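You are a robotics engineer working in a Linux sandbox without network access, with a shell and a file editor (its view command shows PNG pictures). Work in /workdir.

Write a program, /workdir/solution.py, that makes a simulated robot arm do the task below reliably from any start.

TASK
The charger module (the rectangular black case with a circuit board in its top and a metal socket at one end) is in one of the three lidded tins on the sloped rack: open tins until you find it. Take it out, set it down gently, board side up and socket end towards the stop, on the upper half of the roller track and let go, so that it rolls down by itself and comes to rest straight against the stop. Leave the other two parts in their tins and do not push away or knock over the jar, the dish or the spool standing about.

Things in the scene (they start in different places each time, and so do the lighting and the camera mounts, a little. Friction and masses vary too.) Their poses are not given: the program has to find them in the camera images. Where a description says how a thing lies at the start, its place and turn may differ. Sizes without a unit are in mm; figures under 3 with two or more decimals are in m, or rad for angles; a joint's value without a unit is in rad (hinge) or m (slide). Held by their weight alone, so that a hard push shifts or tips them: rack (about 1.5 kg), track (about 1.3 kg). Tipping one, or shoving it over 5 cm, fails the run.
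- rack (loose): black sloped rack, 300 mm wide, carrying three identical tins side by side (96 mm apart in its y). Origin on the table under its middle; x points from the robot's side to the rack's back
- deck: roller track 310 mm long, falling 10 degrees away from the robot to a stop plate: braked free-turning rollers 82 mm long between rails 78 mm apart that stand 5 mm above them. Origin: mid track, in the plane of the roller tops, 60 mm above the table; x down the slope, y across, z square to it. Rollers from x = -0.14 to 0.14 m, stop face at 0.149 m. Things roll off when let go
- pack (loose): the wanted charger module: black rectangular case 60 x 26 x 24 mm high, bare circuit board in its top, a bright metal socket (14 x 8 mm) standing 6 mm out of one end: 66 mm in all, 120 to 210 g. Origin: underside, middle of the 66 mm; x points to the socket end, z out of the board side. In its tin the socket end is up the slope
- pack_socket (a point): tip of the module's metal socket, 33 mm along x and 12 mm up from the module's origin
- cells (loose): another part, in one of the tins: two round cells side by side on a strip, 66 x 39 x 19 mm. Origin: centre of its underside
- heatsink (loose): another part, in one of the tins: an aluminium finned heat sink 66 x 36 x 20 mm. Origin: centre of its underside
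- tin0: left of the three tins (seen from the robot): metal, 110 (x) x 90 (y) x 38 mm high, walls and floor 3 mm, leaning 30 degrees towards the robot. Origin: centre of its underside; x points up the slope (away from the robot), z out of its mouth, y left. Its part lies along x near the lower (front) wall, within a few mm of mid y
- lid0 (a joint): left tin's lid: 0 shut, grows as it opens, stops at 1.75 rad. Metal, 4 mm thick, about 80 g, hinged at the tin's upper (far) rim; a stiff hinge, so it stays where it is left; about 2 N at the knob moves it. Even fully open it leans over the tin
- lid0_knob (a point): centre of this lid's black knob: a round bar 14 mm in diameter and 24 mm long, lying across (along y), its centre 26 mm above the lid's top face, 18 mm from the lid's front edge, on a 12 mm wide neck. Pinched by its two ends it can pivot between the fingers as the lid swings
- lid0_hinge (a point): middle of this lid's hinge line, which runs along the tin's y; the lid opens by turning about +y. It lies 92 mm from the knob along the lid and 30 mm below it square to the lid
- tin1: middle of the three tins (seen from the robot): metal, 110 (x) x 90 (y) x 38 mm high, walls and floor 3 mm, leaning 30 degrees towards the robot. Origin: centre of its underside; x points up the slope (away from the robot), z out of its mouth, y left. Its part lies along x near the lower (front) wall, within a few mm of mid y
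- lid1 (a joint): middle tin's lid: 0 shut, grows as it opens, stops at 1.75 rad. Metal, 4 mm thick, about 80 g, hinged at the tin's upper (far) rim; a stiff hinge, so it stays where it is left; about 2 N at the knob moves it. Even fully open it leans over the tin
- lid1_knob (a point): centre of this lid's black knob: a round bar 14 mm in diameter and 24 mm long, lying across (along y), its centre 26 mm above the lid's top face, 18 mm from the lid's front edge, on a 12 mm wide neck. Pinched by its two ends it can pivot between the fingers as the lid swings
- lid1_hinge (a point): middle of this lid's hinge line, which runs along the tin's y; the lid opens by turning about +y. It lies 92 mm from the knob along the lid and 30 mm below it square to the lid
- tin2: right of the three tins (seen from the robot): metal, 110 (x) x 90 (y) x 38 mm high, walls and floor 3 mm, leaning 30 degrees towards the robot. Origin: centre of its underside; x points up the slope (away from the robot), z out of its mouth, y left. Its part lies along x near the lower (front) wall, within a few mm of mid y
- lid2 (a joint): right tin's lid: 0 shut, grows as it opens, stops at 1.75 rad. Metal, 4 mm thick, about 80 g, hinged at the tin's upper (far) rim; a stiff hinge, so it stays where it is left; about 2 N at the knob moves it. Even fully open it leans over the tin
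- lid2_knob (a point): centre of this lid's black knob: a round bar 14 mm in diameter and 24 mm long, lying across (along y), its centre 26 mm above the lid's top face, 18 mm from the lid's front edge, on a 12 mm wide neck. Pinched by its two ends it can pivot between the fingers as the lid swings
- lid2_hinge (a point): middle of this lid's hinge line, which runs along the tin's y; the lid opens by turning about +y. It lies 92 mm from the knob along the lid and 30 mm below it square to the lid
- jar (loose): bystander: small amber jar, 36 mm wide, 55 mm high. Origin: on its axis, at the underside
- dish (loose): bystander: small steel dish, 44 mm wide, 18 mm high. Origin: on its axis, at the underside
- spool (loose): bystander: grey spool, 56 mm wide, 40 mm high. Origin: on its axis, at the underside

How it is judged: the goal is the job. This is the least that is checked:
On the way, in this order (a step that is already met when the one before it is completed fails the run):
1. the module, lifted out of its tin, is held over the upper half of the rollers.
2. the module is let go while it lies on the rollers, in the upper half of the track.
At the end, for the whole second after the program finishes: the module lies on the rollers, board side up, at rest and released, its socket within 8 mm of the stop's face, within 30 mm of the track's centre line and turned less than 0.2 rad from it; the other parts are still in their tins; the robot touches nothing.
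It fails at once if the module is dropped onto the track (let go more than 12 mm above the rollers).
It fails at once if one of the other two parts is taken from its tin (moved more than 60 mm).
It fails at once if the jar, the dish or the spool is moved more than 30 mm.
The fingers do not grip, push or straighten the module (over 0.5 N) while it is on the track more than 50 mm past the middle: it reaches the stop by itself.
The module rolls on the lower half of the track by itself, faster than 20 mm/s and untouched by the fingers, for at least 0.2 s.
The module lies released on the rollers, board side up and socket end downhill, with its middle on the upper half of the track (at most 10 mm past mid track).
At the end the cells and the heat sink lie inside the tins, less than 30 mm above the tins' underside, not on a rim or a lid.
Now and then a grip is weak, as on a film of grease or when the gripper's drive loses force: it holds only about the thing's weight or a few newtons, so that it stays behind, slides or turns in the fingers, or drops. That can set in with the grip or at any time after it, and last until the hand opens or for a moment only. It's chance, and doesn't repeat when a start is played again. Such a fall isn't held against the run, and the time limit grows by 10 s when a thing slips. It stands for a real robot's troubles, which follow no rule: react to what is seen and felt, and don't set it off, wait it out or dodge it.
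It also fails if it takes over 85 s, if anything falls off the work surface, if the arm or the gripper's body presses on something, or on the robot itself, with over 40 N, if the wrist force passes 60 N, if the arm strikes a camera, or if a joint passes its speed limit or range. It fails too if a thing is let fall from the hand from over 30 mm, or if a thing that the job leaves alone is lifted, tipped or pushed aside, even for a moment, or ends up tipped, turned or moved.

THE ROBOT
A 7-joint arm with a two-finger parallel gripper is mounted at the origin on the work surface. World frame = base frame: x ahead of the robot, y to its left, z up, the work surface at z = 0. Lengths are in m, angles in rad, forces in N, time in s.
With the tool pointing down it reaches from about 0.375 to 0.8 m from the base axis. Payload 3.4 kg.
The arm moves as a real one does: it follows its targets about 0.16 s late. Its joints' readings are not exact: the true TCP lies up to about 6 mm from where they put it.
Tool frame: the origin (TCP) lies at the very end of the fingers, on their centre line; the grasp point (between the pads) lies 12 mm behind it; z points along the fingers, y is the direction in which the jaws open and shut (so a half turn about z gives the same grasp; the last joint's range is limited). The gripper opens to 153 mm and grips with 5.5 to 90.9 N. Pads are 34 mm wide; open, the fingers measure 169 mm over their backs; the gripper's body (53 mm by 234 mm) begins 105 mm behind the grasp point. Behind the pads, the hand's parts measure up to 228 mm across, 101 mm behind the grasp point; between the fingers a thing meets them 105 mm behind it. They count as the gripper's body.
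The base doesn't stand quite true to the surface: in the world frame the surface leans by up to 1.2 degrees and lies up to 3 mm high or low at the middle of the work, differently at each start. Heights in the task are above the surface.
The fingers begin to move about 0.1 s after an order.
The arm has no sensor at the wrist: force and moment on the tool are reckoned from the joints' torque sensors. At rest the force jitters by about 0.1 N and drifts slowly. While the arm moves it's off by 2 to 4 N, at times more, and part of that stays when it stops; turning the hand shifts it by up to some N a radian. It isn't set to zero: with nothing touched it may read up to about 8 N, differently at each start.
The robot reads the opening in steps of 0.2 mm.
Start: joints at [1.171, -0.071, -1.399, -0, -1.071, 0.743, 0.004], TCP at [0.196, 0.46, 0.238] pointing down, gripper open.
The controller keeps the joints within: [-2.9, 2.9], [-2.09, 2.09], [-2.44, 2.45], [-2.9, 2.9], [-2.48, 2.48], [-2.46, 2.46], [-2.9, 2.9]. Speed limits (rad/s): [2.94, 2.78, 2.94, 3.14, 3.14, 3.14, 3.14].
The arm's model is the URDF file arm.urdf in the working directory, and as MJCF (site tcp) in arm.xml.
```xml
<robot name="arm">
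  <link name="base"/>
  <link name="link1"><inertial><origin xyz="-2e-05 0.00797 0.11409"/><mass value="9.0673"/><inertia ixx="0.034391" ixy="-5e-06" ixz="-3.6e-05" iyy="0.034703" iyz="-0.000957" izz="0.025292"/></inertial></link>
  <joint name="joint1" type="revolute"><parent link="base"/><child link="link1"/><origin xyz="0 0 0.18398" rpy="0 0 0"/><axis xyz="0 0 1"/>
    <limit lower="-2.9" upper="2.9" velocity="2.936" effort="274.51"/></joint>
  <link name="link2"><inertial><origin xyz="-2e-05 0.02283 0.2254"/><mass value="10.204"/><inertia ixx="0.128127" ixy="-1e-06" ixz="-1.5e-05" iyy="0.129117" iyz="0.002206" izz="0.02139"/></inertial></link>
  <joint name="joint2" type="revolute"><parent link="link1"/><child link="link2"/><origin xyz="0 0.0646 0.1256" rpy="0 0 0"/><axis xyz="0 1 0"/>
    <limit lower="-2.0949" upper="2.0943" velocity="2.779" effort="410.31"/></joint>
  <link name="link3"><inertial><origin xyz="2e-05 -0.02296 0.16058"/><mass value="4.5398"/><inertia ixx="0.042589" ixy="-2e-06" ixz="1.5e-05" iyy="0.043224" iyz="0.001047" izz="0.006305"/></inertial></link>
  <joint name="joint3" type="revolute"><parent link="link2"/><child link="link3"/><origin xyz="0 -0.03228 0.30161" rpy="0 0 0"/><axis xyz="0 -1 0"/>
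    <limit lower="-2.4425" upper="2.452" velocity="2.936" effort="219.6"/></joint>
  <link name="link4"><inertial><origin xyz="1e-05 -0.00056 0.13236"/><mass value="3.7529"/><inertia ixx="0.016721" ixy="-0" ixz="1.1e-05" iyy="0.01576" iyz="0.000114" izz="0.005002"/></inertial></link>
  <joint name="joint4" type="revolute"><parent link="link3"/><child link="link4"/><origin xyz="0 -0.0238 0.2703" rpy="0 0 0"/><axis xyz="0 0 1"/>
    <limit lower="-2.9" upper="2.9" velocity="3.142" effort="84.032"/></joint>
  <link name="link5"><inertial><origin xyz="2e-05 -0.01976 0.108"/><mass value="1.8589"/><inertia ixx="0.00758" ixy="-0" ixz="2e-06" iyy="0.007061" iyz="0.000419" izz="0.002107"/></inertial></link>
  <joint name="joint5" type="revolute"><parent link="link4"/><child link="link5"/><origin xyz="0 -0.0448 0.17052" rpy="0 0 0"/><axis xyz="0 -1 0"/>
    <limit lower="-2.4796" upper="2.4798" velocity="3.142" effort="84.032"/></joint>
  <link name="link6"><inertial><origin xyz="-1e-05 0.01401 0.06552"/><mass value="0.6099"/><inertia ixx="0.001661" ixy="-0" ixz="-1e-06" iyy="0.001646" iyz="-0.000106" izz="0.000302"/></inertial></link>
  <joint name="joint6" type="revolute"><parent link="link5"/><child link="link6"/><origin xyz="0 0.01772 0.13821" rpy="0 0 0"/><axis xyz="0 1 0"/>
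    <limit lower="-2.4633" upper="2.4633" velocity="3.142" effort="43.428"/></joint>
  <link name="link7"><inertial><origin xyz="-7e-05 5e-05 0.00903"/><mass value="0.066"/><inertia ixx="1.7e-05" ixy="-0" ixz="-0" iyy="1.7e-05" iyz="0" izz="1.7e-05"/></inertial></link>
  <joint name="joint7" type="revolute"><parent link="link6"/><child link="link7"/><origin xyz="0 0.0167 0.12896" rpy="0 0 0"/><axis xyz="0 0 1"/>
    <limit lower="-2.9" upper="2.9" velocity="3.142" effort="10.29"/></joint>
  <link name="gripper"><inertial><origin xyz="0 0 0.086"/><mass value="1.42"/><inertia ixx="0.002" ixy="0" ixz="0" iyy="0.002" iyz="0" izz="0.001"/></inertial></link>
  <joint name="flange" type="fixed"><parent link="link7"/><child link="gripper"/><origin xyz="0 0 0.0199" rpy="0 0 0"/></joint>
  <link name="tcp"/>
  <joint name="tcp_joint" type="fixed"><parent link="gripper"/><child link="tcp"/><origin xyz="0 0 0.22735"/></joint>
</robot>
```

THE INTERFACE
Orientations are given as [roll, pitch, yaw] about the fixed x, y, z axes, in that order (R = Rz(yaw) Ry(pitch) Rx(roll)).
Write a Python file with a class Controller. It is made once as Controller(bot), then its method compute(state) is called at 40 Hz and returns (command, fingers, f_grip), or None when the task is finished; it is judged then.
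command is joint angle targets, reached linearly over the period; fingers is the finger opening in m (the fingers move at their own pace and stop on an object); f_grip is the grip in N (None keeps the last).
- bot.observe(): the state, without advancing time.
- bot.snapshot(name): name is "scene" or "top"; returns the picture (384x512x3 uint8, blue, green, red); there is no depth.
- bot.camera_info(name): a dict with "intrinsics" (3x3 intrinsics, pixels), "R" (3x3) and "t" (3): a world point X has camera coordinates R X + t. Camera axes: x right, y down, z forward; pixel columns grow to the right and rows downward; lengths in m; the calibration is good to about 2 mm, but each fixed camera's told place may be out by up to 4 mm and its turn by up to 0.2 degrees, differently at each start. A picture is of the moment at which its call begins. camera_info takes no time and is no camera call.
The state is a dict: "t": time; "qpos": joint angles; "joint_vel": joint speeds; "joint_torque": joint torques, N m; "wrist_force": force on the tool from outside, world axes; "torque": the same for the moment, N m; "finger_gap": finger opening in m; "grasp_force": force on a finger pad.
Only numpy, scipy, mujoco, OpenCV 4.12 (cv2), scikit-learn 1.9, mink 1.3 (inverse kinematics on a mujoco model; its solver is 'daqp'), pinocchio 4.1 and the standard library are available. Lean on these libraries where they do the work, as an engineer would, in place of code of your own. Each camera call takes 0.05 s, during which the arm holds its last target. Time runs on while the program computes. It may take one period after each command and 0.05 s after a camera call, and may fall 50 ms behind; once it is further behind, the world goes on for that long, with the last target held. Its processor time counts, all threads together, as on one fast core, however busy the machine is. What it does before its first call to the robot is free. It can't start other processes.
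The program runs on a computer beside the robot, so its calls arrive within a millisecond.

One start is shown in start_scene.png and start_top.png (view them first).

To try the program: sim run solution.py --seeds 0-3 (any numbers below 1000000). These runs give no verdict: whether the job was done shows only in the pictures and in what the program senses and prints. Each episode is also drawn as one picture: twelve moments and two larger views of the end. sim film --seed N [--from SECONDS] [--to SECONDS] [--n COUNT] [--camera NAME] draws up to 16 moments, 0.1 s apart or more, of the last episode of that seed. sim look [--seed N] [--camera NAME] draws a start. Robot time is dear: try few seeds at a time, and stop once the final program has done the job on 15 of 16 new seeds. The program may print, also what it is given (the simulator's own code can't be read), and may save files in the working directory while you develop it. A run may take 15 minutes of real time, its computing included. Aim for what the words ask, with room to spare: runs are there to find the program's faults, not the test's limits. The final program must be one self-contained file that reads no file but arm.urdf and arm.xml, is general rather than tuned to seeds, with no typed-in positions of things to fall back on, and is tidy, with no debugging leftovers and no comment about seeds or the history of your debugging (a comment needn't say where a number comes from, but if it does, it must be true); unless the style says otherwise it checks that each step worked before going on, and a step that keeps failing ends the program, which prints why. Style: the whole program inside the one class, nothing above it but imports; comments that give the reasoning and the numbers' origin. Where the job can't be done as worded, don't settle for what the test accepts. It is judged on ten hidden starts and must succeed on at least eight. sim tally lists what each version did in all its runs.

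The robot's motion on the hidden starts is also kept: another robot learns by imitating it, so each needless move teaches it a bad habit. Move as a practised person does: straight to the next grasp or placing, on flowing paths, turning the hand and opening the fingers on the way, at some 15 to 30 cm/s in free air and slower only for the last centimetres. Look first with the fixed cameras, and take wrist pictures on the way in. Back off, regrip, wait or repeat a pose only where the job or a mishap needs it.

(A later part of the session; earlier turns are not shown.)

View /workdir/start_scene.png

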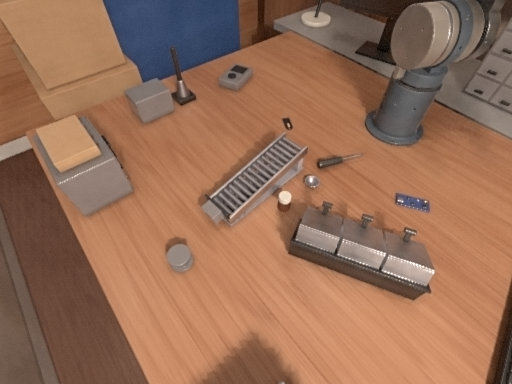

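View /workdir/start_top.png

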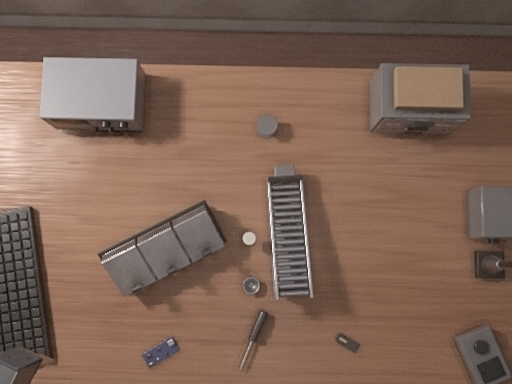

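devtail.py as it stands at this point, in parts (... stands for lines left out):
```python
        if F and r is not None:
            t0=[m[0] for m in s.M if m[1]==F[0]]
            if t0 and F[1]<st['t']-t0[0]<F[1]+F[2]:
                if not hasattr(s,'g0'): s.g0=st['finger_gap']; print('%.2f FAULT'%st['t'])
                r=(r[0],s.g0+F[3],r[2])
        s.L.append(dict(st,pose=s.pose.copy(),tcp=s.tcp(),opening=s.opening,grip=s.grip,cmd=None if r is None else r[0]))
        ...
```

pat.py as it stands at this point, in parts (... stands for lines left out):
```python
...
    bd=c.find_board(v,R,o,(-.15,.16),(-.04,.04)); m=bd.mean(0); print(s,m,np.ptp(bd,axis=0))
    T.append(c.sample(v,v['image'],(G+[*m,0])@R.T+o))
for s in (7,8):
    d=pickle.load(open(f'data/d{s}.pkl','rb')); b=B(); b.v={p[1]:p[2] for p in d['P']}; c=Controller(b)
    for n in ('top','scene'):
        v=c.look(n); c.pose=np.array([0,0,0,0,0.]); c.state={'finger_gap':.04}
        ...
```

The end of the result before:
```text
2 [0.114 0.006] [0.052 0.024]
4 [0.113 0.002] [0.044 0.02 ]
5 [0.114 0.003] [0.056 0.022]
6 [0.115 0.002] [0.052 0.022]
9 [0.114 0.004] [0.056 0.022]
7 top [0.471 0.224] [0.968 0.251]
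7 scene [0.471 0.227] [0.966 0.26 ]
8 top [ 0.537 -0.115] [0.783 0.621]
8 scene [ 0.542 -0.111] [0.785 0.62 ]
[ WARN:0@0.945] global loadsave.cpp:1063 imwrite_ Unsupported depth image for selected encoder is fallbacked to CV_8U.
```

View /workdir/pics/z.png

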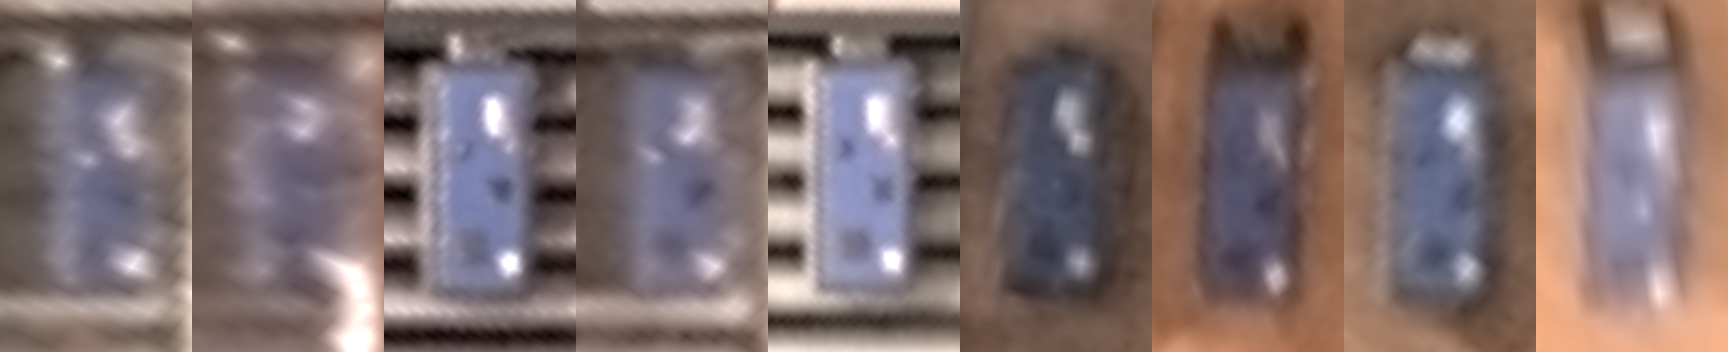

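```bash
cd /workdir; cat > solution.py <<'E'
import itertools

import cv2
import mink
import mujoco
import numpy as np
from scipy.optimize import least_squares, minimize


class Controller:
    """Finds the charger module in one of three tins and sets it down on the roller track.

    The rack and the track are found by fitting box models to the edges in both cameras. The
    lids are opened one by one, left first, until the top camera sees the module's blue board.
    Touch makes up for what cameras and joints leave uncertain: the hand centres itself on each
    knob and lowers the module until it feels the rollers. A lost module is looked for, turned
    board side up on the table if need be, and picked up again.

    The job is a generator that yields once per control period. Units are m, rad, N and s.
      pose:  [x, y, z, yaw, lean] of the TCP. The jaws open across the direction `yaw`, and a
             positive lean tips the wrist back against that direction.
      place: [x, y, z, yaw] of a thing's origin.
      box:   (axes, centre, half sizes, weight of its edges in a fit).
    """

    DT = 0.025

    # From the task's description.
    SLOPE = np.radians(30)                    # of the tins
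    FALL = np.radians(10)                     # of the track
    DECK_HEIGHT = 0.060
    TIN_Y = (0.096, 0.0, -0.096)
    HINGE = np.array([0.055, 0.0, 0.038])     # in the tin's frame: its far rim
    KNOB = np.array([-0.092, 0.0, 0.030])     # from the hinge, lid shut
    KNOB_LENGTH = 0.024
    # Height of the tins' origin over the table, triangulated with the two cameras.
    TIN_HEIGHT = 0.049

    LID_OPEN = 1.68                # short of the stop at 1.75, so the rack is not pulled along
    LID_ENOUGH = 1.55              # leaves the hand room to lift the module past the lid
    KNOB_LEAN = np.radians(10)     # keeps the fingers off the lid at both ends of its swing
    PACK_LEAN = np.radians(20)     # half the 40 degrees between tin and track goes to each end
    KNOB_GRIP = 7.0                # ample for a 2 N lid, light enough to let the knob pivot
    PACK_GRIP = 15.0               # some seven times the weight of the heaviest module
    FAST = 0.28                    # speed in free air
    TURN_RATE = 1.0

    def __init__(self, bot):
        self.bot = bot
        model = mujoco.MjModel.from_xml_path("arm.xml")
        self.arm, self.sensed = mink.Configuration(model), mink.Configuration(model)
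        self.tool_task = mink.FrameTask("tcp", "site", position_cost=1.0, orientation_cost=0.5)
        # A faint pull towards the start posture settles the spare joint; the first and the
        # last joint are left free to turn the arm and the hand.
        self.posture = mink.PostureTask(model, 2e-3 * np.array([0, 1, 1, 1, 1, 1, 0]))
        self.limits = [mink.ConfigurationLimit(model, min_distance_from_limits=0.05)]
        self.forces = []                  # the last half second of wrist forces
        self.lids = [0.0, 0.0, 0.0]
        self.clutter = np.zeros((0, 3))   # points on whatever else stands on the table
        self.unseen_side = None           # where the module's board may be after a quarter turn
        self.script = self.job()

    def compute(self, state):
        self.state = state
        self.forces = self.forces[-19:] + [state["wrist_force"]]
        try:
            next(self.script)
        except StopIteration:
            return None
        except RuntimeError as why:
            print(f"Giving up at {state['t']:.1f} s: {why}.")
            return None
        return self.joint_targets(), self.opening, self.grip

    # ------------------------------------------------------------------ the job

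    def job(self):
        self.arm.update(self.state["qpos"])
        self.posture.set_target(self.state["qpos"])
        tool = self.arm.data.site("tcp")
        self.home = self.pose = np.r_[tool.xpos, np.arctan2(-tool.xmat[1], tool.xmat[4]), 0.0]
        self.opening, self.grip = self.state["finger_gap"], self.KNOB_GRIP
        self.survey()

        for tin in range(3):
            # The first knob is known to about a centimetre; touching it narrows down the rest.
            top = yield from self.open_lid(tin, 0.038 if tin else 0.048)
            lie = self.board_in_tin(top, tin)
            if lie:
                break
        else:
            raise RuntimeError("the module is not to be seen in any tin")

        for _ in range(6):
            if "tin" in lie:
                on_track = yield from self.take_from_tin(lie)
            else:
                on_track = yield from self.take_from_table(lie)
            if on_track and (yield from self.watch_it_roll()):
                print(f"The module rests against the stop after {self.state['t']:.1f} s.")
                return
            lie = yield from self.find_again(tin)
        raise RuntimeError("the module could not be brought to the track in six tries")

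    # ------------------------------------------------------------------ lids

    def open_lid(self, tin, opening):
        """Swing a lid open and return the top camera's view into the tin."""
        for _ in range(4):
            start = self.lids[tin]
            held = yield from self.pinch_knob(tin, opening)
            if held:
                # The hand keeps its direction and the knob pivots between the pads. An error in
                # the rack's place then only shifts the knob on the pads and strains nothing.
                arc = [(self.knob_pose(tin, a), 0.14) for a in np.linspace(start, self.LID_OPEN, 30)]
                held = not (yield from self.move(*arc, until=self.lost))
            yield from self.let_go(0.044)
            # Up and over the lid's raised edge, to where the next reach begins.
            up = self.backed(self.pose, 0.05)
            over = up - np.r_[0.055 * self.rz(self.rack[3])[:, 0], 0, 0]
            yield from self.move((up, 0.2), (over, self.FAST), (self.lookout(tin), self.FAST))
            top = self.look("top")
            if held:   # a knob still on the pads cannot lag by more than their width
                self.measure_lid(tin, [top], self.LID_OPEN - 0.36)
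            else:
                self.measure_lid(tin, [top, self.look("scene")], 0.0)
            self.follow_rack(top, tin, held)
            if self.lids[tin] >= self.LID_ENOUGH:
                return top
            print(f"Lid {tin} stopped at {self.lids[tin]:.2f} rad: taking its knob again.")
            opening = 0.052
        raise RuntimeError(f"lid {tin} will not open")

    def knob_pose(self, tin, angle):
        # The knob sits 10 mm up the pads and 2 mm towards their near edge, which leaves the
        # finger tips' corners about 8 mm from the lid at the closest.
        knob = self.in_tin(tin, self.HINGE + self.ry(angle) @ self.KNOB)
        pose = np.r_[knob + 0.002 * self.rz(self.rack[3])[:, 0], self.rack[3], self.KNOB_LEAN]
        return self.backed(pose, -0.010)

    def pinch_knob(self, tin, opening):
        """Take a knob by its ends without shoving the rack; tell whether it is held."""
        self.opening, self.grip = opening, self.KNOB_GRIP
        goal = self.knob_pose(tin, self.lids[tin])
        legs = (self.backed(goal, 0.06), self.FAST), (self.backed(goal, 0.015), 0.16), (goal, 0.06)
        if not (yield from self.reach_in(legs)):
            return False
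        self.rack[2] += self.pose[2] - goal[2]   # non-zero only if the fingers met the lid

        # Close slowly. If one finger touches early, the gap tells how far off centre the hand
        # is and the wrist force tells to which side.
        while self.state["grasp_force"] < 0.3 and self.opening > 0.012:
            self.opening -= 0.03 * self.DT
            yield
        gap = self.state["finger_gap"]
        if gap > self.KNOB_LENGTH + 0.0015:
            self.opening = gap + 0.001
            untouched = np.median(self.forces[-8:-1], 0)
            yield from self.wait(0.05)
            side = self.rz(self.rack[3])[:, 1]
            push = (np.mean(self.forces[-2:], 0) - untouched) @ side
            shift = np.sign(push) * (gap - self.KNOB_LENGTH) / 2 * side
            self.rack[:3] += shift
            yield from self.move((self.pose + np.r_[shift, 0, 0], 0.05), blend=0.1)
        return (yield from self.close_on(self.KNOB_LENGTH, 0.04))

    def lookout(self, tin):
        """The nearest pose in front of a tin at which the hand does not hide its contents."""
        inside = np.array([self.in_tin(tin, [x, y, 0.027])
                           for x in (-0.055, 0.0) for y in (-0.03, 0.0, 0.03)])
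        for ahead in np.arange(-0.08, -0.17, -0.015):
            pose = self.by_rack(ahead, self.TIN_Y[tin], 0.165, self.PACK_LEAN)
            hand = self.grown(self.hand_boxes(pose, 0.044), 0.012)
            if not self.hidden(inside, hand, self.first_views[0]["eye"]).any():
                break
        return pose

    # ------------------------------------------------------------------ the module

    def take_from_tin(self, lie):
        """Lift the module out of its tin and carry it on; tell whether it reached the track."""
        tin = lie["tin"]
        # 50 mm of opening is 66 over the fingers' backs, in a tin 84 wide inside. The tips stay
        # 9 mm off the floor and the pads 8 mm or more off the front wall.
        self.opening, self.grip = 0.05, self.PACK_GRIP
        grasp = [max(lie["x"], -0.026), np.clip(lie["y"], -0.012, 0.012), 0.012]
        if abs(lie["y"]) > 0.005:
            self.opening = 0.046
        goal = np.r_[self.in_tin(tin, grasp), self.rack[3] + lie["yaw"], self.PACK_LEAN]
        out = np.r_[self.tin_frame(tin, self.rack)[0][:, 2], 0, 0]
        legs = self.route(self.pose, goal + 0.06 * out) + [(goal + 0.012 * out, 0.14), (goal, 0.04)]
        if not ((yield from self.reach_in(legs)) and (yield from self.close_on(0.026))):
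            yield from self.let_go(0.046)
            yield from self.move((goal + 0.06 * out, 0.15))
            return False
        # Straight up until it is over the front rim, then out from under the lid.
        legs = [(self.pose + [0, 0, 0.045, 0, 0], 0.14),
                (self.by_rack(-0.075, self.TIN_Y[tin], 0.145, self.PACK_LEAN), 0.25)]
        if not lie["ready"]:
            yield from self.put_on_table(legs, self.PACK_LEAN - self.SLOPE)
            return False
        return (yield from self.put_on_track(legs, self.PACK_LEAN - self.SLOPE, 0.009))

    def put_on_track(self, legs, tilt, depth):
        """Carry the module along `legs` and release it on the rollers.

        `tilt` is the hand's lean at which the module is level, `depth` how far the module's
        underside lies below the TCP. Tells whether the module may now be on the track.
        """
        R, origin = self.deck_frame(self.track)
        up = np.r_[R[:, 2], 0, 0]
        # Best is the middle of the upper half, but the wide gripper body must miss open lids.
        lids = self.surface_points(self.placed(self.rack_boxes(), self.rack))
        spots = [np.r_[origin + R @ [x, 0, depth], self.track[3], tilt - self.FALL]
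                 for x in (-0.07, -0.085, -0.055, -0.1, -0.04, -0.025)]
        spot = max(spots, key=lambda p: min(0.03, self.clearance(self.hand_boxes(p, 0.042), lids)))
        # In trials the rollers were felt on average 3.5 mm above their reckoned height.
        spot = spot + 0.0035 * up
        yield from self.lower(legs + self.route(legs[-1][0], spot + 0.06 * up, True), spot, up)
        if self.lost():
            print("The module slipped from the fingers.")
            if np.linalg.norm(self.pose[:3] - spot[:3]) > 0.07:
                return False
        yield from self.let_go(0.042)
        # Straight out first; standing the hand upright then uncovers the stop for the cameras.
        clear = self.pose + 0.045 * up
        yield from self.move((clear, 0.16), (np.r_[clear[:3] + 0.04 * up[:3], clear[3], 0], 0.25))
        return True

    def lower(self, legs, spot, up):
        """Follow `legs`, then sink along -`up` until the load is felt to rest near `spot`."""
        def height():
            return (self.tcp() - spot[:3]) @ up[:3]

        def pressed(samples=1):
            return ((np.array(self.forces[-samples:]) - free) @ up[:3]).max()

        # Arm and rollers are stiff and the arm stops late, so the last millimetres are slow.
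        limit = spot - 0.012 * up
        legs = legs + [(spot + 0.02 * up, 0.14), (spot + 0.006 * up, 0.05), (limit, 0.011)]
        touched = yield from self.move(*legs, until=lambda: self.lost() or self.bumped(spot, 3.0))
        free = np.median(self.forces, 0)
        yield from self.wait(0.1)
        if not self.lost() and (height() > 0.005 or pressed(5) < 3.5):
            # An early touch means the module has turned or slid in the fingers: a light grip
            # lets it settle flat as the hand sinks on. A faint one was only the sensors' noise.
            self.grip = 6.0
            touched = yield from self.move((limit, 0.015), blend=0.2, until=lambda: (
                self.lost() or pressed() > (18.0 if height() > 0.002 else 3.0)))
            yield from self.wait(0.1)
        if not touched:
            raise RuntimeError("there is nothing under the module where it was to be set down")

    def watch_it_roll(self):
        """Tell whether the module comes to rest, board up and straight, at the stop."""
        previous = None
        for _ in range(16):
            lie = self.board_on_track("scene") or self.board_on_track("top")
            # With the socket at the stop face the board's middle is at 149 - 6 - 30 = 113 mm.
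            if lie and previous and lie["x"] > 0.106 and abs(lie["x"] - previous["x"]) < 0.002:
                if abs(lie["yaw"]) > 0.2:
                    raise RuntimeError("the module lies askew at the stop and may not be touched")
                return True
            previous = lie
            yield from self.wait(0.2)
        return False

    # ------------------------------------------------------------------ after a slip

    def find_again(self, tin):
        """Move the hand out of the cameras' way and find where the module has got to."""
        self.opening = max(0.044, self.state["finger_gap"])
        lookout = self.lookout(tin)
        if np.linalg.norm(self.pose[:3] - self.in_tin(tin, [-0.02, 0, 0.03])) < 0.09:
            yield from self.move((self.backed(self.pose, 0.03), 0.2), (lookout, self.FAST))
            yield from self.wait(0.2)
            lie = self.board_in_tin(self.look("top"), tin)
            if lie:
                return lie
        # From the start pose, the module is what has changed since the first picture.
        yield from self.move(*self.route(self.pose, self.home))
        yield from self.wait(0.2)
        top = self.look("top")
        self.follow_rack(top, tin, False)
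        lie = self.board_in_tin(top, tin) or self.module_on_table(top)
        if lie:
            return lie
        lie = self.board_on_track("top")
        if lie and lie["x"] > 0.03:
            raise RuntimeError("the module is on the lower track, where it may not be touched")
        if lie:
            R, origin = self.deck_frame(self.track)
            place = np.r_[origin + R @ [lie["x"], lie["y"], 0], self.track[3] + lie["yaw"]]
            return dict(place=place, ready=False, side=None)
        lie = self.case_in_tin(top, tin)
        if lie:
            return lie
        raise RuntimeError("the lost module is not to be seen anywhere")

    def take_from_table(self, lie):
        """Pick the module up from above; tell whether it reached the track.

        Board up and with room beside it, it is taken by its sides straight to the track.
        Otherwise it is taken by its ends, turned if need be, and put down in the open.
        """
        place, side = lie["place"], lie["side"]
        bearing = np.arctan2(place[1], place[0])
        grasps = []   # yaw, lean, width
        if lie["ready"]:
            # The last joint stops short of a half turn; the closing fingers make up the rest.
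            yaw = bearing + np.clip(self.wrap(place[3] - bearing), -2.7, 2.7)
            grasps += [(yaw, lean, 0.026) for lean in (0, 0.25, -0.15, 0.5)]
        across = bearing + self.wrap(2 * (place[3] + np.pi / 2 - bearing)) / 2
        # Leaning the hand back raises the module's far side, leaning it on raises the near one.
        turn = 0 if side is None else np.sign(side @ self.rz(across)[:, 0])
        grasps += [(across, lean, 0.064) for lean in (0, -0.2, 0.2, -0.4, 0.4, -0.6, 0.6)
                   if lean * turn <= 0]
        points = self.obstacles()
        for yaw, lean, width in grasps:
            depth = 0.007 + 0.017 * abs(np.sin(lean))   # keeps the pads' lower corner off the table
            goal = np.r_[place[:3] + [0, 0, depth], yaw, lean]
            above = self.backed(goal, 0.06)
            if all(self.clearance(self.hand_boxes(p, width + 0.02), points) > 0.003
                   for p in (goal, above)):
                break
        else:
            raise RuntimeError("there is no room for the hand where the module lies")

        self.opening, self.grip = width + 0.02, self.PACK_GRIP
        legs = self.route(self.pose, above) + [(self.backed(goal, 0.012), 0.14), (goal, 0.03)]
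        if not ((yield from self.reach_in(legs)) and (yield from self.close_on(width))):
            yield from self.let_go(width + 0.02)
            yield from self.move((above, 0.15))
            return False
        if width == 0.026:
            return (yield from self.put_on_track([(above, 0.14)], lean, depth - 0.002))
        # 65 degrees of the quarter turn are enough: the module tips the rest by itself.
        yield from self.put_on_table([(above, 0.14)], lean + turn * np.radians(65))
        self.unseen_side = turn * self.rz(self.pose[3])[:, 0] if turn else None
        return False

    def put_on_table(self, legs, lean):
        """Carry the module along `legs` and put it down, with this lean, in the nearest open place."""
        start, points = legs[-1][0], self.obstacles()
        depth = 0.009 + 0.011 * abs(np.sin(lean))
        spots = []
        for radius, bearing, turn in itertools.product(
                np.arange(0.42, 0.66, 0.04), np.arange(-0.7, 0.71, 0.07), np.arange(-1.5, 1.6, 0.5)):
            xy = radius * np.array([np.cos(bearing), np.sin(bearing)])
            spots.append(np.r_[xy, self.table_height(xy) + depth, bearing + turn, lean])
        spots.sort(key=lambda p: np.linalg.norm((p - start) * [1, 1, 0, 0.1, 0]))
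        for spot in spots:
            wrist = self.backed(spot, 0.376)   # the sixth joint, which must stay in easy reach
            if (0.33 < np.hypot(*wrist[:2]) < 0.72
                    and np.linalg.norm(points[:, :2] - spot[:2], axis=1).min() > 0.075
                    and self.clearance(self.hand_boxes(spot, 0.09), points) > 0.02):
                break
        else:
            raise RuntimeError("there is no open place to put the module down")
        up = np.array([0, 0, 1, 0, 0])
        yield from self.lower(legs + self.route(start, spot + 0.06 * up, True), spot, up)
        yield from self.let_go(self.held + 0.024)
        yield from self.move((self.pose + 0.06 * up, 0.2))

    # ------------------------------------------------------------------ motion and touch

    def joint_targets(self):
        self.tool_task.set_target(mink.SE3.from_rotation_and_translation(
            mink.SO3.from_matrix(self.tool_axes(self.pose)), self.pose[:3]))
        start = self.arm.q
        for _ in range(2):
            step = mink.solve_ik(self.arm, [self.tool_task, self.posture], 1.0, "daqp",
                                 damping=1e-6, limits=self.limits)
            self.arm.integrate_inplace(step, 1.0)
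        step = self.arm.q - start
        # 2 rad/s is well under the slowest joint's limit.
        self.arm.update(start + step / max(1.0, np.abs(step).max() / (2.0 * self.DT)))
        return self.arm.q

    def tcp(self):
        self.sensed.update(self.state["qpos"])
        return self.sensed.data.site("tcp").xpos.copy()

    def move(self, *legs, blend=0.35, until=None):
        """Run through (pose, speed) legs in one flow; tell whether `until` cut the move short.

        The straight legs are smoothed over `blend` seconds, which rounds the corners and eases
        the start and the stop.
        """
        poses, times = [self.pose], [0.0]
        for pose, speed in legs:
            step = pose - poses[-1]
            times.append(times[-1] + max(np.linalg.norm(step[:3]) / speed,
                                         np.linalg.norm(step[3:]) / self.TURN_RATE, 1e-4))
            poses.append(pose)
        window = np.hanning(round(blend / self.DT) + 2)[1:-1]
        ticks = self.DT * np.arange(2 - len(window), np.ceil(times[-1] / self.DT) + len(window))
        path = [np.convolve(np.interp(ticks, times, values), window / window.sum(), "valid")
                for values in np.transpose(poses)]
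        for self.pose in np.transpose(path):
            yield
            if until and until():
                # The target runs ahead of the arm: call it back to where the arm is.
                self.pose = np.r_[self.tcp(), self.pose[3:]]
                return True
        return False

    def wait(self, seconds):
        for _ in range(round(seconds / self.DT)):
            yield

    def bumped(self, goal, force):
        """Near `goal`, whether the fingers feel `force` more than they have lately.

        The reading has an offset and drifts, so only a sudden rise counts.
        """
        rise = (np.median(self.forces, 0) - self.forces[-1]) @ self.tool_axes(goal)[:, 2]
        return rise > force and np.linalg.norm(self.tcp() - goal[:3]) < 0.04

    def reach_in(self, legs):
        """Move the open hand to a grasp, stopping at a touch; tell whether it got deep enough."""
        goal = legs[-1][0]
        if not (yield from self.move(*legs, until=lambda: self.bumped(goal, 6.0))):
            return True
        short = np.linalg.norm(self.pose[:3] - goal[:3])
        yield from self.move((self.backed(self.pose, 0.003), 0.05), blend=0.1)
        return short < 0.008

    def close_on(self, width, speed=0.08):
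        """Grip something about this wide; tell whether it is there."""
        while self.opening > width - 0.004:
            self.opening -= speed * self.DT
            yield
        self.opening = 0.0
        yield from self.wait(0.15)
        self.held = self.state["finger_gap"]
        return abs(self.held - width) < 0.006

    def lost(self):
        # Less than this is the pads passing from the socket's tip to the end of the case.
        return self.state["finger_gap"] < self.held - 0.008

    def let_go(self, opening):
        gap = self.state["finger_gap"]
        self.opening = max(opening, gap + 0.008)
        for _ in range(40):
            if self.state["finger_gap"] > gap + 0.003:
                return
            yield
        raise RuntimeError("the fingers do not open")

    def route(self, start, goal, loaded=False):
        """Legs from `start` to `goal`: straight if that is clear, else round the rack or over it."""
        points = self.obstacles()

        def room(pose):
            boxes = self.hand_boxes(pose, self.held if loaded else self.opening)
            if loaded:   # the module, whichever way it is held
                boxes.append(self.box(self.tool_axes(pose), pose[:3], (-37, 37), (-14, 14), (-15, 15)))
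            return self.clearance(boxes, points)

        def least_room(way):
            return min(room(pose) for a, b in zip([start] + way, way)
                       for pose in np.linspace(a, b, 3 + int(np.linalg.norm((b - a)[:3]) / 0.035))[1:])

        side = np.sign((goal[:3] - self.rack[:3]) @ self.rz(self.rack[3])[:, 1])
        ways = [[goal]]
        if loaded:
            ways.append([self.by_rack(-0.08, 0.19 * side, 0.15, (start[4] + goal[4]) / 2), goal])
        for height in (0.13, 0.18, 0.27):   # over the track, over shut lids, over open ones
            ways.append([np.r_[p[:2], max(p[2], height), p[3:]] for p in (start, goal)] + [goal])
        wanted = min(0.02, 0.8 * room(start), 0.8 * room(goal))
        way = next((way for way in ways if least_room(way) >= wanted), ways[-1])
        return [(pose, self.FAST) for pose in way]

    # ------------------------------------------------------------------ seeing the rack and the track

    def look(self, name):
        """A picture, its calibration and the layers that the searches below work on."""
        colour = self.bot.snapshot(name).astype(np.float32) + 8   # tames the noise in the dark
        info = self.bot.camera_info(name)
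        total = colour.sum(2)
        # Ratios of colours and differences of log brightness hardly depend on the lighting.
        light = np.log(total)
        warmth = cv2.GaussianBlur((colour[..., 2] - colour[..., 0]) / total, (0, 0), 1.0)
        blue = (colour[..., 0] - np.maximum(colour[..., 1], colour[..., 2])) / total
        slopes = [cv2.Sobel(layer, cv2.CV_32F, *order, scale=0.7 / 8)
                  for layer in (cv2.GaussianBlur(light, (0, 0), 0.7), 4 * warmth)
                  for order in ((1, 0), (0, 1))]
        return dict(info, eye=-info["R"].T @ info["t"], light=light, warmth=warmth,
                    blue=cv2.GaussianBlur(blue, (0, 0), 0.8), slopes=cv2.merge(slopes))

    def survey(self):
        """Find the rack and the track in each camera, then reconcile the two cameras."""
        views = self.first_views = self.look("top"), self.look("scene")
        plane = self.grid((0.1, 1.05), (-0.75, 0.75), 0.07, 0.005)
        grey = self.greyness(views[0], plane)
        # Neither the desk's clutter at the picture's edge nor anything out of reach counts.
        pixels, radius = self.project(views[0], plane), np.hypot(plane[..., 0], plane[..., 1])
        allowed = ((pixels > 50) & (pixels < [462, 334])).all(2) & (radius > 0.35) & (radius < 0.8)
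        fits = []
        for name, boxes, turn in (("rack", self.rack_boxes(), 0.9), ("track", self.track_boxes(), 0.6)):
            rough, _ = self.match_outline(plane, grey, boxes, np.arange(-turn, turn, 0.06), allowed)
            above, score = self.fit_edges(views[0], boxes, rough, 4, 2)
            aslant, second_score = self.fit_edges(views[1], boxes, above, 5, 0)
            if min(score, second_score) < 0.27:   # true fits scored 0.35 or more, false ones 0.24
                raise RuntimeError(f"the {name} is not to be seen in both cameras")
            fits.append((above, aslant))
        # Each camera's own fit, at z = 0, is the reference for what that camera sees later.
        fits = np.array(fits)
        self.rack_seen, self.track_seen = fits
        middle = fits[:, 0, :2].mean(0)

        # Unknowns: where the two things stand, the table's height and lean, and each camera's
        # shift and turn. The priors are about half the task's stated bounds.
        def origins(u):
            xy = u[:4].reshape(2, 2)
            return np.c_[xy, u[4] + (xy - middle) @ u[5:7]]

        def misfit(u):
            out = [u[4:7] / [0.002, 0.008, 0.008]]
            for view, fit, (shift, turn) in zip(views, fits.swapaxes(0, 1), u[7:].reshape(2, 2, 3)):
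                rays = origins(u) + [0, 0, 0.08] - view["eye"]   # the fitted edges are about this high
                expected = self.project(view, view["eye"] + rays + shift + np.cross(turn, rays))
                seen = self.project(view, fit[:, :3] + [0, 0, 0.08])
                out += [(expected - seen).ravel() / 0.4, shift / 0.002, turn / 0.0015]
            return np.concatenate(out)

        u = least_squares(misfit, np.r_[fits[:, 0, :2].ravel(), np.zeros(15)], method="lm").x
        self.rack, self.track = np.c_[origins(u), fits[:, :, 3].mean(1)]
        self.table = np.r_[u[5:7], u[4] - middle @ u[5:7]]

    def measure_lid(self, tin, views, least):
        angles = np.arange(least, 1.75, 0.04)
        scores = [sum(self.edge_scorer(view, self.lid_boxes(tin, a), rack)(rack)
                      for view, rack in zip(views, self.rack_seen)) for a in angles]
        self.lids[tin] = angles[np.argmax(scores)]

    def follow_rack(self, top, tin, felt):
        """Allow for the rack having shifted. Sideways, a knob just `felt` beats the camera."""
        moved = self.fit_edges(top, self.rack_boxes(), self.rack_seen[0], 1, 0)[0] - self.rack_seen[0]
        knob = self.knob_pose(tin, self.lids[tin])
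        self.rack_seen += moved
        self.rack += moved
        if felt:
            side = self.rz(self.rack[3])[:, 1]
            self.rack[:3] += (knob - self.knob_pose(tin, self.lids[tin]))[:3] @ side * side

    def greyness(self, view, points):
        """0 on the wooden table, which fills most of the view, and 1 on grey, black or blue."""
        warmth = self.sample(view, "warmth", points)
        return np.clip(2 * (0.85 - warmth / np.median(warmth)), 0, 1)

    def match_outline(self, plane, evidence, boxes, yaws, allowed=True):
        """The place at which the boxes' outline holds the most evidence and its rim the least."""
        cell = plane[1, 0, 0] - plane[0, 0, 0]
        corners = np.array([centre + R @ (half * signs) for R, centre, half, _ in boxes
                            for signs in itertools.product((-1, 1), repeat=3)])
        k = int(np.linalg.norm(corners[:, :2], axis=1).max() / cell) + 5
        found = []
        for yaw in yaws:
            outline = np.round((corners @ self.rz(yaw).T)[:, 1::-1] / cell + k).astype(np.int32)
            inside = np.zeros((2 * k + 1, 2 * k + 1), np.uint8)
            cv2.fillConvexPoly(inside, cv2.convexHull(outline), 1)
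            rim = cv2.dilate(inside, np.ones((9, 9))) - inside
            match = cv2.filter2D(evidence, -1, inside / inside.sum() - rim / rim.sum()) * allowed
            best = np.unravel_index(match.argmax(), match.shape)
            found.append((match[best], *plane[best][:2], 0.0, yaw))
        return np.array(max(found)[1:]), max(found)[0]

    def fit_edges(self, view, boxes, place, steps, turns):
        """Refine x, y and yaw: a grid of about a pixel first, since edges lie close together."""
        unit = np.array([[0.003, 0, 0, 0], [0, 0.003, 0, 0], [0, 0, 0, 0.025]])
        shifts = range(-steps, steps + 1)
        tries = place + np.array(list(itertools.product(shifts, shifts, range(-turns, turns + 1)))) @ unit
        place = max(tries, key=self.edge_scorer(view, boxes, place))
        score = self.edge_scorer(view, boxes, place)
        best = minimize(lambda d: -score(place + d @ unit), np.zeros(3), method="Nelder-Mead",
                        options=dict(initial_simplex=0.6 * np.eye(4, 3, -1), xatol=0.03, fatol=1e-4))
        return place + best.x @ unit, -best.fun

    def edge_scorer(self, view, boxes, place):
        """A function for places near `place`: the contrast across the boxes' visible edges, 0 to 1."""
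        R = self.rz(place[3])
        points, along, weights = self.visible_edges(boxes, (view["eye"] - place[:3]) @ R)
        run = (self.project(view, (points + 1e-3 * along) @ R.T + place[:3])
               - self.project(view, points @ R.T + place[:3]))
        length = np.linalg.norm(run, axis=1) + 1e-9
        nx, ny = -run[:, 1] / length, run[:, 0] / length
        weights = weights * length / (weights @ length)

        def score(p):
            g = self.sample(view, "slopes", points @ self.rz(p[3]).T + p[:3])
            contrast = np.hypot(g[:, 0] * nx + g[:, 1] * ny, g[:, 2] * nx + g[:, 3] * ny)
            return weights @ (contrast / (contrast + 0.1))   # saturates, so glints do not dominate
        return score

    def visible_edges(self, boxes, eye):
        """Points every 5 mm on the edges seen from `eye`, their directions and their weights."""
        points, along, weights = [], [], []
        for (R, centre, half, weight), a, s, t in itertools.product(boxes, range(3), (-1, 1), (-1, 1)):
            b, c = (a + 1) % 3, (a + 2) % 3
            towards = (eye - centre) @ R
            faces = int(s * towards[b] > half[b]) + int(t * towards[c] > half[c])
            if faces and weight:
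                n = max(1, int(2 * half[a] / 0.005))
                edge = np.zeros((n, 3))
                edge[:, a], edge[:, b], edge[:, c] = (2 * np.arange(n) + 1) / n - 1, s, t
                points.append(centre + (edge * half) @ R.T)
                along.append(np.tile(R[:, a], (n, 1)))
                # A crease between two visible faces shows less surely than an outline.
                weights.append(np.full(n, weight if faces == 1 else 0.3 * weight))
        points, along, weights = map(np.concatenate, (points, along, weights))
        seen = ~self.hidden(points, self.grown(boxes, -3e-4), eye)
        return points[seen], along[seen], weights[seen]

    # ------------------------------------------------------------------ seeing the module

    def find_board(self, view, R, origin, x_range, y_range):
        """The blue patch 24 mm above the plane (R, origin), described in that plane, or None."""
        plane = self.grid(x_range, y_range, 0.024, 0.002)
        points = plane @ R.T + origin
        blue = self.sample(view, "blue", points)
        # Against the surroundings' own tint the other parts measured up to 0.013, and the board
        # 0.04 or more even in glare. The pads are blue too, so the hand is masked out.
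        blue -= max(np.percentile(blue, 60), -0.03)
        hand = self.grown(self.hand_boxes(self.pose, self.state["finger_gap"]), 0.008)
        blue[self.hidden(points, hand, view["eye"])] = 0
        mask = (blue > max(0.022, 0.3 * blue.max())).astype(np.uint8)
        count, labels, stats, _ = cv2.connectedComponentsWithStats(
            cv2.morphologyEx(mask, cv2.MORPH_CLOSE, np.ones((3, 3))))
        areas = stats[1:, cv2.CC_STAT_AREA] * 0.002 ** 2
        if count < 2 or areas.max() < 2e-4:   # a sixth of the board
            return None
        patch = plane[labels == 1 + areas.argmax()][:, :2]
        (x, y), axis = patch.mean(0), np.linalg.eigh(np.cov(patch.T))[1][:, 1]
        return dict(x=x, y=y, yaw=self.wrap(2 * np.arctan2(axis[1], axis[0])) / 2, area=areas.max(),
                    rear=patch[:, 0].min(), length=np.ptp(patch @ axis))

    def board_in_tin(self, top, tin):
        R, origin = self.tin_frame(tin, self.rack_seen[0])
        board = self.find_board(top, R, origin + 0.003 * R[:, 2], (-0.07, 0.03), (-0.042, 0.043))
        if not board or board["x"] < -0.055:
            return None
        # The lid may hide the upper end, so the lower end gives the position. A slight turn is
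        # left for the fingers to straighten. A board seen over the front wall is propped on it.
        turned = board["length"] > 0.04 and abs(board["yaw"]) > 0.2
        return dict(tin=tin, x=max(board["rear"] - 0.002, -0.052) + 0.029, y=board["y"],
                    yaw=board["yaw"] if turned else 0.0, ready=board["rear"] > -0.061)

    def board_on_track(self, camera):
        R, origin = self.deck_frame(self.track_seen[("top", "scene").index(camera)])
        return self.find_board(self.look(camera), R, origin, (-0.15, 0.15), (-0.042, 0.043))

    def case_in_tin(self, top, tin):
        """The module lying in its tin with the board out of sight: a dark bar on the metal."""
        R, origin = self.tin_frame(tin, self.rack_seen[0])
        plane = self.grid((-0.05, 0.0), (-0.036, 0.037), 0.027, 0.002)
        light = self.sample(top, "light", plane @ R.T + origin)
        # The case is 13 cells wide; the tin's floor shows on at least one side of it.
        across = np.convolve(light.mean(0), np.ones(11) / 11, "valid")
        if across.max() - across.min() < 0.08:
            return None
        return dict(tin=tin, x=-0.021, y=plane[0, 5 + across.argmin(), 1], yaw=0.0, ready=False)

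    def module_on_table(self, top):
        """Where the module lies on the table and which `side` must be raised to have it board up."""
        plane = self.grid((0.2, 0.85), (-0.55, 0.55), 0.018, 0.003)
        known = (self.placed(self.rack_boxes(), self.rack_seen[0])
                 + self.placed(self.track_boxes(), self.track_seen[0]))
        grey = self.greyness(top, plane)
        grey[grey > 0] *= ~self.hidden(plane[grey > 0], self.grown(known, 0.003), top["eye"])
        case = [self.box(np.eye(3), np.zeros(3), (-30, 30), (-13, 13), (0, 24))]
        new = (grey - self.greyness(self.first_views[0], plane)).clip(0)
        seen, score = self.match_outline(plane, new, case, np.arange(0, np.pi, 0.1))
        # Whatever else is not wood is taken to be as high as the jar.
        others = plane[::2, ::2][grey[::2, ::2] > 0.7]
        if score > 0.45:
            seen, _ = self.fit_edges(top, case, seen, 1, 2)
            others = others[(np.abs((others - seen[:3]) @ self.rz(seen[3]))[:, :2] > [0.042, 0.021]).any(1)]
        shift = np.r_[(self.rack - self.rack_seen[0])[:2], 0]
        self.clutter = np.vstack([others * [1, 1, 0] + shift + [0, 0, z] for z in (0.015, 0.055)])
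        if score <= 0.45:
            return None

        R, side = self.rz(seen[3]), None
        board = self.find_board(top, R, seen[:3], (-0.05, 0.051), (-0.03, 0.031))
        ready = bool(board) and board["area"] > 6e-4   # more than a board on edge shows from above
        if ready:
            seen = np.r_[seen[:3] + R @ [board["x"], board["y"], 0], seen[3] + board["yaw"]]
            # Measured in pictures: with the socket ahead, the board's two bright parts lie here.
            marks = np.array([[0.017, -0.004], [0.013, -0.005], [-0.021, -0.007], [-0.023, -0.006]])
            light = [self.sample(top, "light", np.c_[s * marks, np.full(4, 0.024)] @ self.rz(seen[3]).T
                                 + seen[:3]).sum() for s in (1, -1)]
            seen[3] += np.pi * np.argmax(light)
        else:
            side = self.board_side(seen)
        xy = (seen[:3] + shift)[:2]
        return dict(place=np.r_[xy, self.table_height(xy), seen[3]], ready=ready, side=side)

    def board_side(self, seen):
        """The direction in which the board faces, or the best guess if no camera sees it."""
        scene, R = self.look("scene"), self.rz(seen[3])
        origin = seen[:3] + (self.rack_seen[1] - self.rack_seen[0])[:3]
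        near = R[:, 1] * np.sign((scene["eye"] - origin) @ R[:, 1])
        face = np.array([origin + x * R[:, 0] + 0.012 * near + [0, 0, z]
                         for x in np.linspace(-0.022, 0.022, 9) for z in (0.007, 0.013, 0.019)])
        if np.mean(self.sample(scene, "blue", face) > 0.005) > 0.25:
            return near
        # Otherwise it is on the far side or underneath. Rolling on the same way brings it up.
        if self.unseen_side is not None:
            return near * np.sign(near @ self.unseen_side)
        return -near

    # ------------------------------------------------------------------ shapes
    # In mm. Sizes that the task does not give were measured or estimated from pictures.

    def rack_boxes(self):
        R, origin = self.ry(-self.SLOPE), np.array([0, 0, self.TIN_HEIGHT])
        boxes = [self.box(R, origin, (-63, 63), (-150, 150), (-6, 0)),                    # plate
                 self.box(np.eye(3), np.zeros(3), (44, 50), (-150, 150), (0, 68), 0.5)]   # back wall
        for tin, angle in enumerate(self.lids):
            # A shut lid and its tin look like one box.
            boxes.append(self.box(R, origin + [0, self.TIN_Y[tin], 0],
                                  (-55, 55), (-45, 45), (0, 38 if angle else 42)))
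            boxes += self.lid_boxes(tin, angle)[0 if angle else 1:]
        return boxes

    def lid_boxes(self, tin, angle):
        R = self.ry(angle - self.SLOPE)
        hinge = self.ry(-self.SLOPE) @ self.HINGE + [0, self.TIN_Y[tin], self.TIN_HEIGHT]
        return [self.box(R, hinge, (-110, 0), (-45, 45), (0, 4)),
                self.box(R, hinge, (-98, -86), (-12, 12), (24, 36), 3),   # knob
                self.box(R, hinge, (-96, -88), (-6, 6), (4, 24), 2)]      # neck

    def track_boxes(self):
        R, origin = self.deck_frame(np.zeros(4))
        return [self.box(R, origin, (-151, 151), (39, 45), (-17, 5)),        # rails
                self.box(R, origin, (-151, 151), (-45, -39), (-17, 5)),
                self.box(R, origin, (-147, 147), (-39, 39), (-16, -1), 0),   # rollers: only hide
                self.box(R, origin, (149, 155), (-42, 42), (-10, 29)),       # stop
                self.box(R, origin, (155, 185), (-25, 25), (-5, 29))]        # block behind it

    def hand_boxes(self, pose, gap):
        R, half = self.tool_axes(pose), 500 * gap
        return [self.box(R, pose[:3], (-75, 75), (-75, 75), (-440, -310)),     # wrist
                self.box(R, pose[:3], (-27, 27), (-117, 117), (-230, -113)),   # gripper body
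                self.box(R, pose[:3], (-17, 17), (half, half + 8), (-113, 0)),
                self.box(R, pose[:3], (-17, 17), (-half - 8, -half), (-113, 0))]

    def obstacles(self):
        camera = self.box(np.eye(3), self.first_views[1]["eye"], (-40, 40), (-40, 40), (-40, 40))
        boxes = self.placed(self.rack_boxes(), self.rack) + self.placed(self.track_boxes(), self.track)
        return np.vstack([self.surface_points(boxes + [camera]), self.clutter])

    # ------------------------------------------------------------------ geometry

    def tin_frame(self, tin, rack):
        turn = self.rz(rack[3])
        return turn @ self.ry(-self.SLOPE), rack[:3] + turn @ [0, self.TIN_Y[tin], self.TIN_HEIGHT]

    def deck_frame(self, track):
        return self.rz(track[3]) @ self.ry(self.FALL), track[:3] + [0, 0, self.DECK_HEIGHT]

    def in_tin(self, tin, point):
        R, origin = self.tin_frame(tin, self.rack)
        return origin + R @ point

    def by_rack(self, x, y, z, lean):
        """A pose square to the rack, given in the rack's frame."""
        return np.r_[self.rack[:3] + self.rz(self.rack[3]) @ [x, y, z], self.rack[3], lean]

    def table_height(self, xy):
        return self.table @ np.r_[xy, 1]

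    def tool_axes(self, pose):
        return self.rz(pose[3]) @ self.ry(np.pi - pose[4])

    def backed(self, pose, distance):
        """The pose drawn back along the fingers."""
        return np.r_[pose[:3] - distance * self.tool_axes(pose)[:, 2], pose[3:]]

    def placed(self, boxes, place):
        turn = self.rz(place[3])
        return [(turn @ R, place[:3] + turn @ centre, half, w) for R, centre, half, w in boxes]

    def sample(self, view, layer, points):
        pixels = self.project(view, points).astype(np.float32)
        values = cv2.remap(view[layer], pixels.reshape(-1, pixels.shape[-2], 2), None,
                           cv2.INTER_LINEAR, borderMode=cv2.BORDER_REPLICATE)
        return values.reshape(pixels.shape[:-1] + view[layer].shape[2:])

    @staticmethod
    def project(view, points):
        pixels = (points @ view["R"].T + view["t"]) @ view["intrinsics"].T
        return pixels[..., :2] / pixels[..., 2:]

    @staticmethod
    def grid(x_range, y_range, z, cell):
        x, y = np.meshgrid(np.arange(*x_range, cell), np.arange(*y_range, cell), indexing="ij")
        return np.dstack([x, y, np.full_like(x, z)])

    @staticmethod
    def box(R, origin, x, y, z, weight=1.0):
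        """A box from its extents, in mm, along the axes R at `origin`."""
        low, high = np.array([x, y, z]).T / 1000
        return R, origin + R @ (low + high) / 2, (high - low) / 2, weight

    @staticmethod
    def grown(boxes, margin):
        return [(R, centre, half + margin, w) for R, centre, half, w in boxes]

    @staticmethod
    def hidden(points, boxes, eye):
        """Which points have a box between them and the eye."""
        blocked = np.zeros(points.shape[:-1], bool)
        for R, centre, half, _ in boxes:
            start, ray = (points - centre) @ R, (eye - points) @ R + 1e-12
            a, b = (-half - start) / ray, (half - start) / ray
            blocked |= np.minimum(a, b).max(-1).clip(0) < np.maximum(a, b).min(-1)
        return blocked

    @staticmethod
    def surface_points(boxes):
        points = []
        for R, centre, half, _ in boxes:
            ticks = [np.linspace(-1, 1, 2 + int(h / 0.008)) for h in half]
            cube = np.stack(np.meshgrid(*ticks), -1).reshape(-1, 3)
            points.append(centre + (cube[np.abs(cube).max(1) == 1] * half) @ R.T)
        return np.concatenate(points)

    @staticmethod
    def clearance(boxes, points):
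        """The least distance from the boxes to the points; 0 if one lies inside."""
        gaps = [(np.abs((points - centre) @ R) - half).clip(0) for R, centre, half, _ in boxes]
        return np.sqrt(min(np.einsum("ij,ij->i", gap, gap).min() for gap in gaps))

    @staticmethod
    def wrap(angle):
        return (angle + np.pi) % (2 * np.pi) - np.pi

    @staticmethod
    def ry(angle):
        c, s = np.cos(angle), np.sin(angle)
        return np.array([[c, 0, s], [0, 1, 0], [-s, 0, c]])

    @staticmethod
    def rz(angle):
        c, s = np.cos(angle), np.sin(angle)
        return np.array([[c, -s, 0], [s, c, 0], [0, 0, 1]])
E
cat > devtail.py <<'E'

import pickle, inspect
np.set_printoptions(precision=3,suppress=True,linewidth=200)
_Base = Controller
class _Bot:
    def __init__(s,bot,c): s.b,s.c=bot,c; s.camera_info=bot.camera_info
    def snapshot(s,n):
        im=s.b.snapshot(n); i=s.b.camera_info(n); s.c.P.append((s.c.state['t'],n,dict(i,image=im),s.c.pose.copy(),list(s.c.lids))); return im
def _fmt(r):
    if isinstance(r,dict): return '' if 'slopes' in r else ' '.join(f'{k}={np.round(v,3) if v is not None else v}' for k,v in r.items())
    return str(r)
class Controller(_Base):
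    def __init__(s, bot):
        s.L=[]; s.P=[]; s.M=[]; super().__init__(_Bot(bot,s))
    def compute(s, st):
        try: r=super().compute(st)
        except Exception:
            import traceback; print(traceback.format_exc()); r=None
        for k,F in enumerate(FAULT.get(round(s.P[0][2]['t'][0],5),[])):
            t0=[m[0] for m in s.M if m[1]==F[0]]
            if r is not None and len(t0)>F[1] and F[2]<st['t']-t0[F[1]]<F[2]+F[3]:
                if not hasattr(s,f'g{k}'): setattr(s,f'g{k}',st['finger_gap']); print('%.2f FAULT'%st['t'])
                r=(r[0],getattr(s,f'g{k}')+F[4],r[2])
        s.L.append(dict(st,pose=s.pose.copy(),tcp=s.tcp(),opening=s.opening,grip=s.grip))
        if r is None:
            f=f'data/t_{abs(s.P[0][2]["t"][0])*1e8:.0f}.pkl'
            pickle.dump(dict(L=s.L,P=s.P,M=s.M,**{k:getattr(s,k,None) for k in('rack','track','rack_seen','track_seen')}),open(f,'wb')); print('FILE',f)
        return r
def _wrap(n,show):
    f=getattr(_Base,n)
    def done(s,a,r):
        x=show(s,a,r) if show else None
        if x is not None: print('%.2f'%s.state['t'],n,x)
    def gen(s,*a,**k):
        s.M.append((s.state['t'],n)); r=yield from f(s,*a,**k); done(s,a,r); return r
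    def fun(s,*a,**k):
        s.M.append((s.state['t'],n)); r=f(s,*a,**k); done(s,a,r); return r
    setattr(Controller,n,gen if inspect.isgeneratorfunction(f) else fun)
for n in ('open_lid','take_from_tin','take_from_table','put_on_track','put_on_table','let_go','watch_it_roll','pinch_knob'): _wrap(n,None)
for n in ('board_in_tin','module_on_table','case_in_tin'): _wrap(n,lambda s,a,r:_fmt(r) if r else None)
_wrap('close_on',lambda s,a,r:None if r and a[0]==.024 else (r,round(s.held,4)))
_wrap('reach_in',lambda s,a,r:None if np.allclose(s.pose,a[0][-1][0]) else ('BUMP',r,s.pose-a[0][-1][0]))
_wrap('measure_lid',lambda s,a,r:round(s.lids[a[0]],2))
_wrap('route',lambda s,a,r:np.array([p[:3] for p,_ in r]).round(2).tolist() if len(r)>1 else None)
_wrap('lower',lambda s,a,r:'height %.1f grip %.0f'%(1e3*(s.pose-a[1])@a[2],s.grip))
_wrap('find_board',lambda s,a,r:_fmt(r) if r and a[3][0]==-.15 and r['x']>.105 else None)
E
cat > offtab.py <<'E'
import pickle,numpy as np,time
from solution import Controller
np.set_printoptions(linewidth=220,suppress=True,precision=3)
class B:
    def snapshot(s,n): return s.v[n]['image']
    def camera_info(s,n): return s.v[n]
for s,lids in ((1,1),(3,1),(7,1),(0,2),(8,2)):
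    d=pickle.load(open(f'data/d{s}.pkl','rb')); b=B(); c=Controller(b); b.v={p[1]:p[2] for p in d['P'][:2]}; c.survey()
    b.v={p[1]:p[2] for p in d['P']}; c.lids[:lids]=[1.68]*lids; c.pose=np.array([.196,.46,.238,1.17,0]); c.state={'finger_gap':.05}; top=c.look('top')
    m=c.match_outline
    def mo(*a): r=m(*a); print('  match',r); return r
    c.match_outline=mo
    t=time.time(); c.follow_rack(top,0,False); print(s,c.board_in_tin(top,lids-1),c.module_on_table(top),c.board_on_track('top'),c.case_in_tin(top,lids-1),len(c.clutter),len(c.obstacles()),time.time()-t)
E
python offtab.py
```

```text
  match (array([0.47 , 0.014, 0.   , 0.1  ]), np.float32(0.69326454))
1 None {'place': array([ 0.468,  0.011, -0.001,  0.207]), 'ready': False, 'side': array([ 0.205, -0.979, -0.   ])} None None 988 3072 0.16917777061462402
  match (array([0.236, 0.548, 0.   , 1.6  ]), np.float32(0.44831577))
3 None None None {'tin': 0, 'x': -0.021, 'y': np.float64(-0.001999999999999967), 'yaw': 0.0, 'ready': False} 954 3038 0.16327404975891113
  match (array([0.473, 0.224, 0.   , 0.3  ]), np.float32(0.8202422))
7 None {'place': array([0.47 , 0.224, 0.001, 0.267]), 'ready': np.True_, 'side': None} None {'tin': 0, 'x': -0.021, 'y': np.float64(0.026000000000000058), 'yaw': 0.0, 'ready': False} 1062 3146 0.18604302406311035
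  match (array([0.341, 0.191, 0.   , 2.2  ]), np.float32(0.7051711))
0 None {'place': array([0.336, 0.186, 0.003, 2.042]), 'ready': False, 'side': array([-0.891, -0.454,  0.   ])} None {'tin': 1, 'x': -0.021, 'y': np.float64(0.026000000000000058), 'yaw': 0.0, 'ready': False} 1536 3732 0.18000078201293945
  match (array([ 0.536, -0.115,  0.   ,  0.6  ]), np.float32(0.8586432))
8 None {'place': array([ 0.538, -0.115, -0.001,  0.655]), 'ready': np.True_, 'side': None} None {'tin': 1, 'x': -0.021, 'y': np.float64(0.026000000000000058), 'yaw': 0.0, 'ready': False} 1030 3226 0.16379022598266602
```

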